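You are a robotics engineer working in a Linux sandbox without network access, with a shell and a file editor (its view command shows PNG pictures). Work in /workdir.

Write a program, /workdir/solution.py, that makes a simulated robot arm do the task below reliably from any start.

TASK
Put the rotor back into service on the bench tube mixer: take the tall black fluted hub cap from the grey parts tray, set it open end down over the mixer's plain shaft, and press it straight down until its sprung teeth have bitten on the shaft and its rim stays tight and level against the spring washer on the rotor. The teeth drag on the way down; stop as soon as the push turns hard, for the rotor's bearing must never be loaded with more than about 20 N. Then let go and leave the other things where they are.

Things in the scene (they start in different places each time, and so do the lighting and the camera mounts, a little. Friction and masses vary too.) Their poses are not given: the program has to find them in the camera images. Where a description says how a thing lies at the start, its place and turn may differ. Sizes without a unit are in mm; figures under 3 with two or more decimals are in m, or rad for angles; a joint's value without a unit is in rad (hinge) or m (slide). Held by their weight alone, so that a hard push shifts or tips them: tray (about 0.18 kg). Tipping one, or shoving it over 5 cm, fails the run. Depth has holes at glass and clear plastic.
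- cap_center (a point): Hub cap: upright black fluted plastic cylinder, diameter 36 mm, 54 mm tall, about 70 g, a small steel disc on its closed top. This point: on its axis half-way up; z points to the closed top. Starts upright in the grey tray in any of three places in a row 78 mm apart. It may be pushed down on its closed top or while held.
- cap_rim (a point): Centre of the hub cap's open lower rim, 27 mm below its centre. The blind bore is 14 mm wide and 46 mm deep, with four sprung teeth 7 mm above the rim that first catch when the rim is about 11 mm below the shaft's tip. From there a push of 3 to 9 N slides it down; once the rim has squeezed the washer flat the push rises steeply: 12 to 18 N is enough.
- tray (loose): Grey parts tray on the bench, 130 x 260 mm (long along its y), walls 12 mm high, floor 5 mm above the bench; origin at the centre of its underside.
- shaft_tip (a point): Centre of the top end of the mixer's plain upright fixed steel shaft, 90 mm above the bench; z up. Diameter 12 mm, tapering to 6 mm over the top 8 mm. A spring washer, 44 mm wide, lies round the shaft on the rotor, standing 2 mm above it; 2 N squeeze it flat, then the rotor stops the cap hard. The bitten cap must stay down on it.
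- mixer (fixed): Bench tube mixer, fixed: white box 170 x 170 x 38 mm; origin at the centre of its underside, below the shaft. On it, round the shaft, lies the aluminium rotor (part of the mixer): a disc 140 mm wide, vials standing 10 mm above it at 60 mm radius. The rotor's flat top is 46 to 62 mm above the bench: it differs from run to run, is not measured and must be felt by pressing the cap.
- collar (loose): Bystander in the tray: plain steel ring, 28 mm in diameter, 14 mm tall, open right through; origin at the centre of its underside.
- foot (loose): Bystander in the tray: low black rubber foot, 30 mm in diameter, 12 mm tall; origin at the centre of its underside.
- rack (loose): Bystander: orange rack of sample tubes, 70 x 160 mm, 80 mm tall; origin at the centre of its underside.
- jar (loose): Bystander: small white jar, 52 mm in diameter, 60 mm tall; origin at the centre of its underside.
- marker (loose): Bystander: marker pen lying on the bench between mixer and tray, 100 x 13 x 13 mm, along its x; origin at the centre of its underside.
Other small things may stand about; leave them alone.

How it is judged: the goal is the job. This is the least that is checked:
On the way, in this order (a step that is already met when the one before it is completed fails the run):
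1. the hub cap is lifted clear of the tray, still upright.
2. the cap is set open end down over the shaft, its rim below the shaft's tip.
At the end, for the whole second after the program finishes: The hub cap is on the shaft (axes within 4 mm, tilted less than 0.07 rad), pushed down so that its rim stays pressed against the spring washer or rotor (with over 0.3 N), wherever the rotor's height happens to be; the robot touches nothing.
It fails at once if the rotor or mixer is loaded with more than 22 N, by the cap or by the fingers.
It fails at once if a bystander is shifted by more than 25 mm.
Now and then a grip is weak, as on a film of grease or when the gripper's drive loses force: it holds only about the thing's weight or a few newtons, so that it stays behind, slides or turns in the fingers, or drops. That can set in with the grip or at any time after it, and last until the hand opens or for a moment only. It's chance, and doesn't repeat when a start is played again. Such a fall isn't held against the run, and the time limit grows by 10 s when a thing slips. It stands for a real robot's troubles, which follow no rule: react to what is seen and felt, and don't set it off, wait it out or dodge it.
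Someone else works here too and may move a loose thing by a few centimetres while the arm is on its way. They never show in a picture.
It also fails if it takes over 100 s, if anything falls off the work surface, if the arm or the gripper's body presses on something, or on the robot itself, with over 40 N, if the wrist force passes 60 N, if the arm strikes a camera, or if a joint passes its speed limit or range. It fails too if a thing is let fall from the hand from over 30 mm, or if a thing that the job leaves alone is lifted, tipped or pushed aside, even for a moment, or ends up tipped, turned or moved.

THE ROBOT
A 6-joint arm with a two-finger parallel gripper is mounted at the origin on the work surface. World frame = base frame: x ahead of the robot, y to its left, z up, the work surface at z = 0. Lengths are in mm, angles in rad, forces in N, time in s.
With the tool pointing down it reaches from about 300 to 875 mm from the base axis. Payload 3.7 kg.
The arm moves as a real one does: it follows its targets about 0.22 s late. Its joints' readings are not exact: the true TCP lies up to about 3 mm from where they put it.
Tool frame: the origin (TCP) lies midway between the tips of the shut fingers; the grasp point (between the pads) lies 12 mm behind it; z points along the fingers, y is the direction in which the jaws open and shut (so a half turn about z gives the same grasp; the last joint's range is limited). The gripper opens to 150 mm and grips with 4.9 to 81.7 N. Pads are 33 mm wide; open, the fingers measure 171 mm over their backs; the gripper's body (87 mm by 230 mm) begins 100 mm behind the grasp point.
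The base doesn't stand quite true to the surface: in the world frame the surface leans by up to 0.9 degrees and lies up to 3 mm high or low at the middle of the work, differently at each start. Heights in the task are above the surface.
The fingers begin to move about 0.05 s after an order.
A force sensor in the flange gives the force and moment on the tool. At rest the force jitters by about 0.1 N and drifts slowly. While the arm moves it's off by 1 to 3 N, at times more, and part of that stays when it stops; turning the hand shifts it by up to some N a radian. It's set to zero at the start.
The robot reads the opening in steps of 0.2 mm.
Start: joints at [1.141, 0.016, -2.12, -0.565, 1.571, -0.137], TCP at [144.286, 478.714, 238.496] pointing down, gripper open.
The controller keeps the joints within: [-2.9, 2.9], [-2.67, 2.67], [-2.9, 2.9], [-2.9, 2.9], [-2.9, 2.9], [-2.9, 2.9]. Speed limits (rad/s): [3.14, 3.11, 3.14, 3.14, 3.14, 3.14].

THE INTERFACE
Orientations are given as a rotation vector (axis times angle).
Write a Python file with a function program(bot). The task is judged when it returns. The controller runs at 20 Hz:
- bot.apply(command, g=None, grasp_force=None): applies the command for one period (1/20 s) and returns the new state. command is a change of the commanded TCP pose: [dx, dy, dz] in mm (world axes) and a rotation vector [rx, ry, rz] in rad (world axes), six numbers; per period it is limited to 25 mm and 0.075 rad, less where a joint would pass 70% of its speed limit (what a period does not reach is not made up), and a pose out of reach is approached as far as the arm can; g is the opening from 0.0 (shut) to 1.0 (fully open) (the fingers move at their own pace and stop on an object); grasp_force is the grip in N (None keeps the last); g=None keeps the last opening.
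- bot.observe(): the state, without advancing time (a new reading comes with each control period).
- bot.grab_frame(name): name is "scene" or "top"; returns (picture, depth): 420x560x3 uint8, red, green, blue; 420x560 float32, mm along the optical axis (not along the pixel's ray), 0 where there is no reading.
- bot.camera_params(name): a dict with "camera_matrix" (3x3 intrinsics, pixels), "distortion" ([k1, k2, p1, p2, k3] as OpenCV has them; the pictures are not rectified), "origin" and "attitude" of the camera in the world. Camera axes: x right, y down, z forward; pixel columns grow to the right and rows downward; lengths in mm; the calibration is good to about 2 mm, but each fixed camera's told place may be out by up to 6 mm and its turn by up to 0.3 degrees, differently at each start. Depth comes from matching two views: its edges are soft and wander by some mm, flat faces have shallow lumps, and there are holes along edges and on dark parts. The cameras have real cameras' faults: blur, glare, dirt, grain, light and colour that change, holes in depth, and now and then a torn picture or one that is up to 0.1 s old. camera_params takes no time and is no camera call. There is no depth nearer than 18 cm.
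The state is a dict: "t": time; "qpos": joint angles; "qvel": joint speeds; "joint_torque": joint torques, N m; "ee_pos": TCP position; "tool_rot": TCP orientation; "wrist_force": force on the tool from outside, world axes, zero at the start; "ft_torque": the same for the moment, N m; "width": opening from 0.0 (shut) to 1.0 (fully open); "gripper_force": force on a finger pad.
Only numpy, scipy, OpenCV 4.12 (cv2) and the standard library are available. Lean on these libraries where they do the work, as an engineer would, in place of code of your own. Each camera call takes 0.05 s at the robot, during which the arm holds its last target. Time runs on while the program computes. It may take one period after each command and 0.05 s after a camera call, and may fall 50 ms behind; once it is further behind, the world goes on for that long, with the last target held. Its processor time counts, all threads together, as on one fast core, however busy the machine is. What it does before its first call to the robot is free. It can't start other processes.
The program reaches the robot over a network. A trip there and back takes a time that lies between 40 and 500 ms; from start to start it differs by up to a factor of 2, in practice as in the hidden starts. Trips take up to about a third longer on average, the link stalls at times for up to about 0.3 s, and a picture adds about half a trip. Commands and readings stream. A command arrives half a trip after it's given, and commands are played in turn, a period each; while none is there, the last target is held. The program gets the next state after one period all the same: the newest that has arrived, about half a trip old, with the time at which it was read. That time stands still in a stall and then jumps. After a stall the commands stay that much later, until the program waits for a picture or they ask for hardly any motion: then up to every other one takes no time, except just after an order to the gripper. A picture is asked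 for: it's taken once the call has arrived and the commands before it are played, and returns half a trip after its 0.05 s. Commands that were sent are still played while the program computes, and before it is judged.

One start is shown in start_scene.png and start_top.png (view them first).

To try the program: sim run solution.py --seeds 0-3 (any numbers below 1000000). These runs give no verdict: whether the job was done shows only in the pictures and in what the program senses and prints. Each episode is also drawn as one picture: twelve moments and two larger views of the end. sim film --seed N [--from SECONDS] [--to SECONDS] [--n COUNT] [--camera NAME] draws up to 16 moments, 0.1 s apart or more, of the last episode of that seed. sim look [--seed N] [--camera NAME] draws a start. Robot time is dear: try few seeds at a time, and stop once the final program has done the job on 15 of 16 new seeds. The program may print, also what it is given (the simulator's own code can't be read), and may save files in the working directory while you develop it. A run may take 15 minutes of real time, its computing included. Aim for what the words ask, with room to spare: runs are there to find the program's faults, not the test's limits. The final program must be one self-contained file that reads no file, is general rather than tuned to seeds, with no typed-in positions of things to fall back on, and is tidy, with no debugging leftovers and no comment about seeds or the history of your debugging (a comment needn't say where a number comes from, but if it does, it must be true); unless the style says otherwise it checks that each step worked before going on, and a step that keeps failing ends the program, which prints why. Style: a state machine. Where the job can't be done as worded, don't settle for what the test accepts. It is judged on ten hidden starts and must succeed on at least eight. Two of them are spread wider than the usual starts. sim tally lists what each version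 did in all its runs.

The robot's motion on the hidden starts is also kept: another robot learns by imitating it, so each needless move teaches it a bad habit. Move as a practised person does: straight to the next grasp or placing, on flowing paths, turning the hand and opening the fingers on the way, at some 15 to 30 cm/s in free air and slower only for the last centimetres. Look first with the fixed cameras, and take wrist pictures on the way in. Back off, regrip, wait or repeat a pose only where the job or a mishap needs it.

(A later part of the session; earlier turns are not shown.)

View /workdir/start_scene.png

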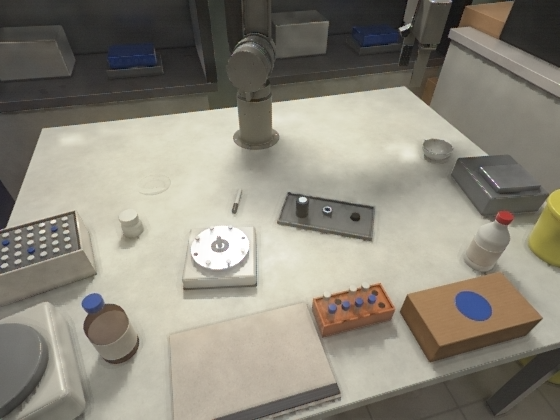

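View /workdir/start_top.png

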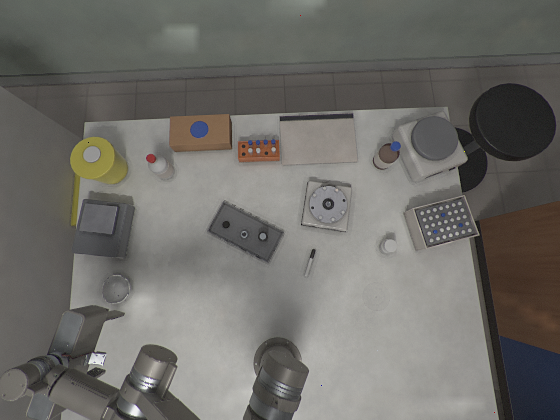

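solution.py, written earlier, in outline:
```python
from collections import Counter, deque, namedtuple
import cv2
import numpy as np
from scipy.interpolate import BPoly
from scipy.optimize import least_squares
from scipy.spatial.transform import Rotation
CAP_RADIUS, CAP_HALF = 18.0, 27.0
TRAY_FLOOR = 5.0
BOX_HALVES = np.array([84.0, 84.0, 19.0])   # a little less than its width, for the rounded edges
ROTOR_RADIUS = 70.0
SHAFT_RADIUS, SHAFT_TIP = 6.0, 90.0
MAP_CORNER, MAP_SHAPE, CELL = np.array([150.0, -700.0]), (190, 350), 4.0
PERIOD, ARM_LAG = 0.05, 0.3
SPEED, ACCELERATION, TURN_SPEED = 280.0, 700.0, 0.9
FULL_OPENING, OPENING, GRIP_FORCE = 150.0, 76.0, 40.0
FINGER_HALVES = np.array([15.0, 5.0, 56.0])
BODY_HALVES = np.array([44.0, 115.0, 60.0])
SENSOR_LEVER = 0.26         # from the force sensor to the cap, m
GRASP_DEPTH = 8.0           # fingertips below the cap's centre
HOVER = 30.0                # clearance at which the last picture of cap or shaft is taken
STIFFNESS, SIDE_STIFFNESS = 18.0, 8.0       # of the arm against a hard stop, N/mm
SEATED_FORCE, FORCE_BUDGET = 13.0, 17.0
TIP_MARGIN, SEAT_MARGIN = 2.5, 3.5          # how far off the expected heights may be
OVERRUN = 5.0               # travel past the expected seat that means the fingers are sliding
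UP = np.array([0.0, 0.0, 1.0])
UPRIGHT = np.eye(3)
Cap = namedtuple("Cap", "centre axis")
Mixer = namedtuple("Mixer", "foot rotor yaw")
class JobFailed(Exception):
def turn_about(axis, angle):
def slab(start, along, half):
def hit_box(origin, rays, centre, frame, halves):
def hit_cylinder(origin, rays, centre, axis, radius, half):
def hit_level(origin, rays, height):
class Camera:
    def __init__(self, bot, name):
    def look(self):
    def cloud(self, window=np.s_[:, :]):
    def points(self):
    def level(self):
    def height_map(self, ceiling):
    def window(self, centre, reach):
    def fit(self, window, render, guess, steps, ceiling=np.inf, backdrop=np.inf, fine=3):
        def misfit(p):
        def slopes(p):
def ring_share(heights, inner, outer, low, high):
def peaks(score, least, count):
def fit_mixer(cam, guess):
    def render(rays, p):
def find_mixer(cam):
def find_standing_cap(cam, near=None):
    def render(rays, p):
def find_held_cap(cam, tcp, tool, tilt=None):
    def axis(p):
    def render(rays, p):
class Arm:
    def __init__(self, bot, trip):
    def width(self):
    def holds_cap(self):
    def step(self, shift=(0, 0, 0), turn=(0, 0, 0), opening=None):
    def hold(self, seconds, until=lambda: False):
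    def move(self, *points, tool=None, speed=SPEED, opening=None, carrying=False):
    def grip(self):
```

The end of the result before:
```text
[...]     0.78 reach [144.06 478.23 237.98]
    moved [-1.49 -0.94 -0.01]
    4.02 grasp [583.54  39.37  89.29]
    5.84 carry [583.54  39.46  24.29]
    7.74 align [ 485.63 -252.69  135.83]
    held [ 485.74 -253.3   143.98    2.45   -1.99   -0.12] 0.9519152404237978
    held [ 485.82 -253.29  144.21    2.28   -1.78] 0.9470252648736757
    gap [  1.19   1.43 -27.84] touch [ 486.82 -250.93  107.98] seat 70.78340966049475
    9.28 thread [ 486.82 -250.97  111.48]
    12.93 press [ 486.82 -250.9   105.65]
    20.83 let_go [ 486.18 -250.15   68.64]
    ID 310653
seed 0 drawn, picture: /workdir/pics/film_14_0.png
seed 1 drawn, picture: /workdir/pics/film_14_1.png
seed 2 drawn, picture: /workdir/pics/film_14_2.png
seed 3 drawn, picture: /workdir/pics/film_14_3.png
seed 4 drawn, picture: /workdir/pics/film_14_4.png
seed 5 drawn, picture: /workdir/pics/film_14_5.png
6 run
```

```bash
cd /workdir; cat > plot.py <<'E'
import pickle,sys,numpy as np,cv2
T=[]
for s in sys.argv[1:]:
    L=np.array(pickle.load(open(f'data/r{s}.pkl','rb'))['log']);im=np.full((400,900,3),255,np.uint8);t=L[:,0];tm=max(t[-1],26);X=t/tm*900
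    for v in range(-10,25,5): cv2.line(im,(0,280-v*12),(900,280-v*12),(215,)*3);cv2.putText(im,str(v),(0,280-v*12),0,.4,0)
    for v in range(0,int(tm),2): cv2.line(im,(int(v/tm*900),0),(int(v/tm*900),400),(230,)*3);cv2.putText(im,str(v),(int(v/tm*900),395),0,.4,0)
    k=np.argmax(L[:,9]*(t>9))
    for y,c in((-L[:,11]/.26,(0,0,255)),(L[:,10]/.26,(0,160,0)),(L[:,9],(255,0,0)),((L[:,6]-L[k,6])/4,(0,0,0)),(L[:,1]-L[k,1]-5,(150,150,255)),(L[:,2]-L[k,2]-5,(120,230,120)),(L[:,13]/4,(200,0,200)),(L[:,14]/2,(0,170,220))):
        cv2.polylines(im,[np.c_[X,np.clip(280-y*12,-5,405)].astype(np.int32)],False,c,1,cv2.LINE_AA)
    cv2.putText(im,s,(30,20),0,.7,0,2);T.append(im)
if len(T)%2:T.append(T[0]*0)
cv2.imwrite('v.png',np.vstack([np.hstack(T[i:i+2]) for i in range(0,len(T),2)]))
E
python3 plot.py 0 1 2 3 4 5
cat > off.py <<'E'
import pickle,numpy as np,cv2,solution as S
np.set_printoptions(precision=2,suppress=True,linewidth=200)
class FB:
    def __init__(s,i): s.D=pickle.load(open(f'data/r{i}.pkl','rb'));s.k={'top':0,'scene':0};s.F={n:[f for f in s.D['fr'] if f[0]==n] for n in s.k}
    def camera_params(s,n): return s.D['p'][n]
    def grab_frame(s,n): s.cur=s.F[n][s.k[n]];s.k[n]+=1;return s.cur[1]
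    def observe(s): return s.cur[2]
E
cat > v4.py <<'E'
from off import *
of=S.Camera.fit;out=[]
def fit(self,window,render,guess,steps,ceiling=np.inf,backdrop=np.inf,fine=3):
    p,a=of(self,window,render,guess,steps,ceiling,backdrop,fine)
    seen=np.minimum(self.depth[window],backdrop);rays=cv2.resize(self.rays[window],None,fx=fine,fy=fine)
    d=cv2.GaussianBlur(cv2.resize(np.minimum(render(rays,p),backdrop),seen.shape[::-1],interpolation=cv2.INTER_AREA),(0,0),.8)
    def col(x):
        h=cv2.applyColorMap(np.clip(128+x,0,255).astype(np.uint8),cv2.COLORMAP_TURBO);h[seen==0]=0;return cv2.resize(h,(290,290),interpolation=0)
    m=d.min()+30
    self.out=[cv2.resize(self.bot.cur[1][0][window][...,::-1],(290,290),interpolation=2),col((m-seen)*4),col((m-d)*4),col((d-seen)*12)];return p,a
S.Camera.fit=fit
for i in range(6):
    b=FB(i);c=S.Camera(b,'scene');m=S.find_mixer(c);o=c.out;c.look();c.look();s=b.observe()
    S.find_held_cap(c,s['ee_pos'],S.Rotation.from_rotvec(s['tool_rot']).as_matrix(),0.);out.append(np.hstack(c.out+[o[0],o[3]]))
cv2.imwrite('v2.png',np.vstack(out))
E
python3 v4.py
```

View /workdir/v.png

View /workdir/v2.png

```text
held [ 473.23 -260.61  144.49    3.62    1.55] 0.9560618388934092
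held [ 575.75 -158.14  141.65    2.36   -0.09] 0.9236111111111112
held [ 525.17 -279.84  143.15    9.04   -2.04] 0.9375951293759512
held [ 541.32 -252.03  145.1     4.9    -1.59] 0.9351395730706076
held [ 559.59 -211.66  142.95    0.36   -0.84] 0.9438377535101404
held [ 485.88 -253.21  144.01    2.2    -1.88] 0.9452523524379812
```

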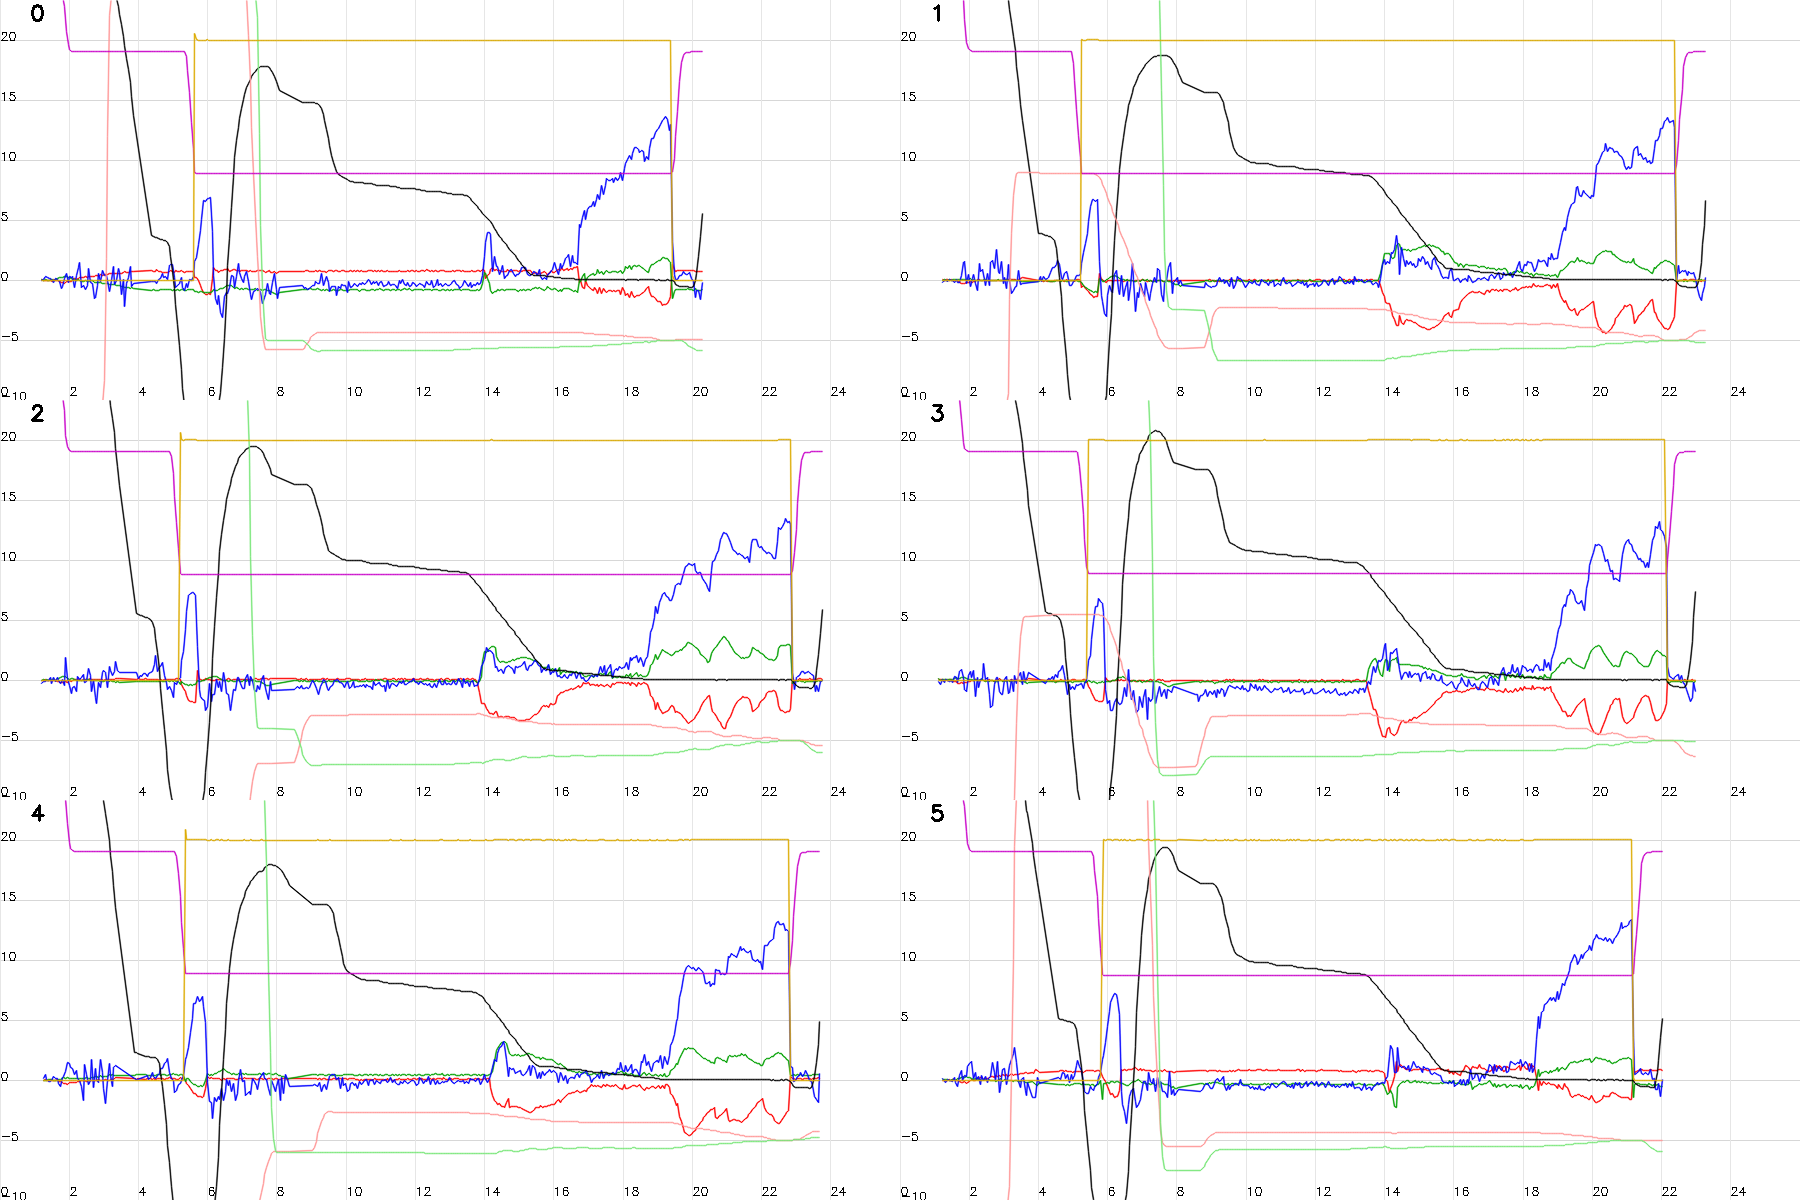

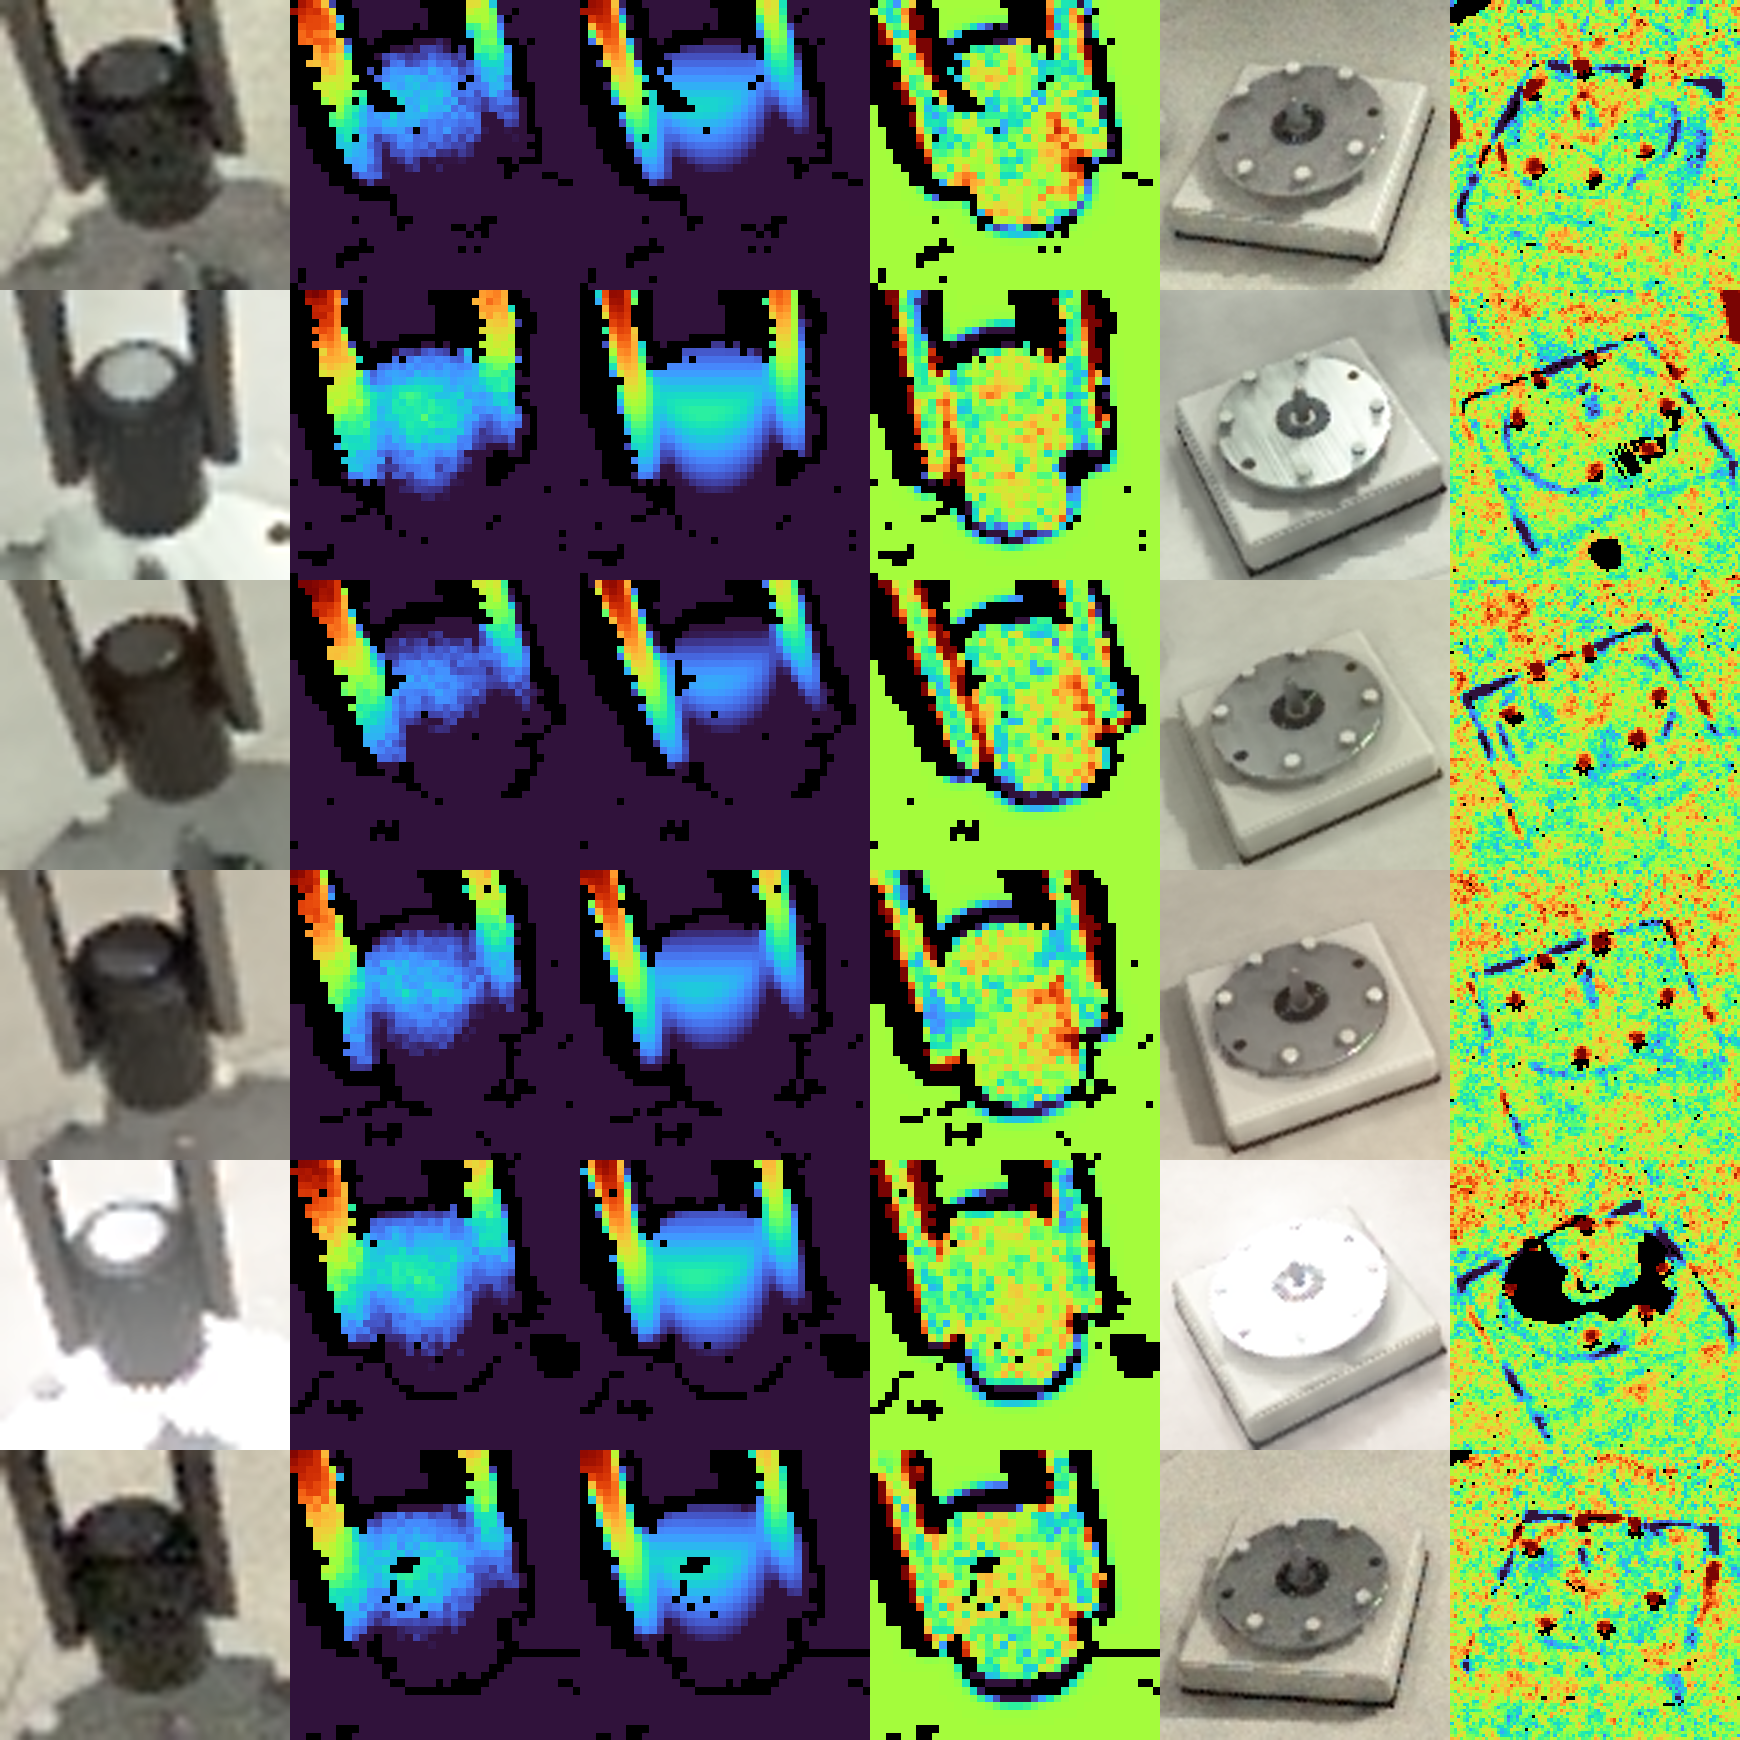

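```bash
cd /workdir; cat > v5.py <<'E'
from off import *
from solution import *
import itertools
def fit(self,window,render,guess,steps,backdrop,blur,loss,fs,fine=3):
    seen=np.minimum(self.depth[window],backdrop);use=seen>0;rays=cv2.resize(self.rays[window],None,fx=fine,fy=fine)
    def mis(p): return (np.minimum(cv2.GaussianBlur(cv2.resize(render(rays,p),seen.shape[::-1],interpolation=cv2.INTER_AREA),(0,0),blur),backdrop)-seen)[use]
    sl=lambda p:np.column_stack([(mis(p+d)-mis(p-d))/(2*d.sum()) for d in np.diag(steps)])
    b=least_squares(mis,guess,sl,loss=loss,f_scale=fs,x_scale=steps,max_nfev=15,ftol=1e-3);return b.x,np.mean(np.minimum(abs(b.fun),15))
C=[]
for i in range(6):
    b=FB(i);c=S.Camera(b,'scene');m=S.find_mixer(c);c.look();c.look();s=b.observe()
    L=np.array(b.D['log']);k=np.argmax((L[:,9]>4.5)&(L[:,0]>15.5));k0=np.argmax(L[:,0]>12);d=L[k-6,4:6]-L[k0,4:6]
    tr=np.r_[L[k-6,4:6]+d/max(np.linalg.norm(d),.7)*.7,L[k+20,6]];print(i,s['ee_pos']-b.cur[3],d)
    C.append((c,m,s,tr))
for blur,bd,(loss,fs),cham in [(.8,35,('soft_l1',3),0),(.8,35,('soft_l1',3),1),(.6,35,('soft_l1',3),1),(1.,35,('soft_l1',3),1),(.8,60,('soft_l1',3),1),(.8,300,('soft_l1',3),1),(.8,60,('cauchy',4),1),(.8,300,('cauchy',4),1)]:
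  E=[]
  for c,m,s,tr in C:
    tool=Rotation.from_rotvec(s['tool_rot']).as_matrix();cen=np.r_[m.foot[:2],144]
    w=c.window(cen,42);rays=cv2.resize(c.rays[w],None,fx=3,fy=3)
    bg=np.minimum.reduce([hit_box(c.origin,rays,m.foot+BOX_HALVES*UP,turn_about(UP,m.yaw),BOX_HALVES),hit_cylinder(c.origin,rays,m.foot+(m.rotor-3)*UP,UP,70,3),hit_cylinder(c.origin,rays,m.foot,UP,6,87),hit_level(c.origin,rays,0)])
    def render(rays,p):
        ax=turn_about(tool[:,1],p[5] if len(p)>5 else 0)@UP
        f=[hit_box(c.origin,rays,p[:3]+tool@[p[3],sd*23,p[4]-56],tool,FINGER_HALVES) for sd in(-1,1)]
        if cham: f+=[hit_cylinder(c.origin,rays,p[:3]-1.5*ax,ax,17.7,25.5),hit_cylinder(c.origin,rays,p[:3],ax,15,27)]
        else: f+=[hit_cylinder(c.origin,rays,p[:3],ax,18,27)]
        return np.minimum.reduce(f+[bg])
    B=(cen-c.origin)@c.frame[:,2]+bd
    p,r=fit(c,w,render,[*cen,0,5],[.7]*5,B,blur,loss,fs);q,_=fit(c,w,render,[*p,0],[.7]*5+[.02],B,blur,loss,fs)
    gap=m.foot+m.rotor*UP-(p[:3]-27*UP);E.append(np.r_[s['ee_pos']+gap*[1,1,0]+gap[2]*c.bench_normal-tr,p[4],q[5],r])
  E=np.array(E);print(blur,bd,loss,cham,E.mean(0),E.std(0))
E
python3 v5.py
```

```text
0 [0.49 1.09 0.94] [0.08 0.22]
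1 [0.34 1.21 0.77] [-1.29  1.01]
2 [0.21 1.1  0.76] [-0.71  0.8 ]
3 [0.35 1.19 0.78] [-0.79  0.42]
4 [0.29 1.23 0.79] [-0.8  0.4]
5 [0.75 0.92 1.01] [0.03 0.23]
0.8 35 soft_l1 0 [ 0.62 -0.09 -0.11  3.15  0.04  2.19] [0.79 0.29 0.74 1.49 0.05 0.18]
0.8 35 soft_l1 1 [ 0.02 -0.1  -1.89  7.35  0.09  2.46] [0.6  0.31 1.07 0.97 0.07 0.24]
0.6 35 soft_l1 1 [ 0.2  -0.13 -1.41  9.09  0.05  2.18] [0.88 0.27 0.95 1.76 0.05 0.17]
1.0 35 soft_l1 1 [-0.18 -0.04 -2.38  4.11  0.13  2.78] [0.75 0.28 1.08 1.38 0.08 0.25]
0.8 60 soft_l1 1 [-0.22 -0.21 -1.71  5.38  0.13  2.66] [0.83 0.25 0.82 1.75 0.06 0.19]
0.8 300 soft_l1 1 [-0.83 -0.49 -1.86  0.7   0.08  4.82] [1.02 0.34 1.08 2.57 0.09 0.37]
0.8 60 cauchy 1 [-0.01 -0.34 -0.7   6.63  0.07  2.42] [0.76 0.36 0.59 0.43 0.06 0.2 ]
0.8 300 cauchy 1 [-0.04 -0.7  -0.45  3.18  0.06  4.38] [0.77 0.23 0.69 2.29 0.07 0.27]
```

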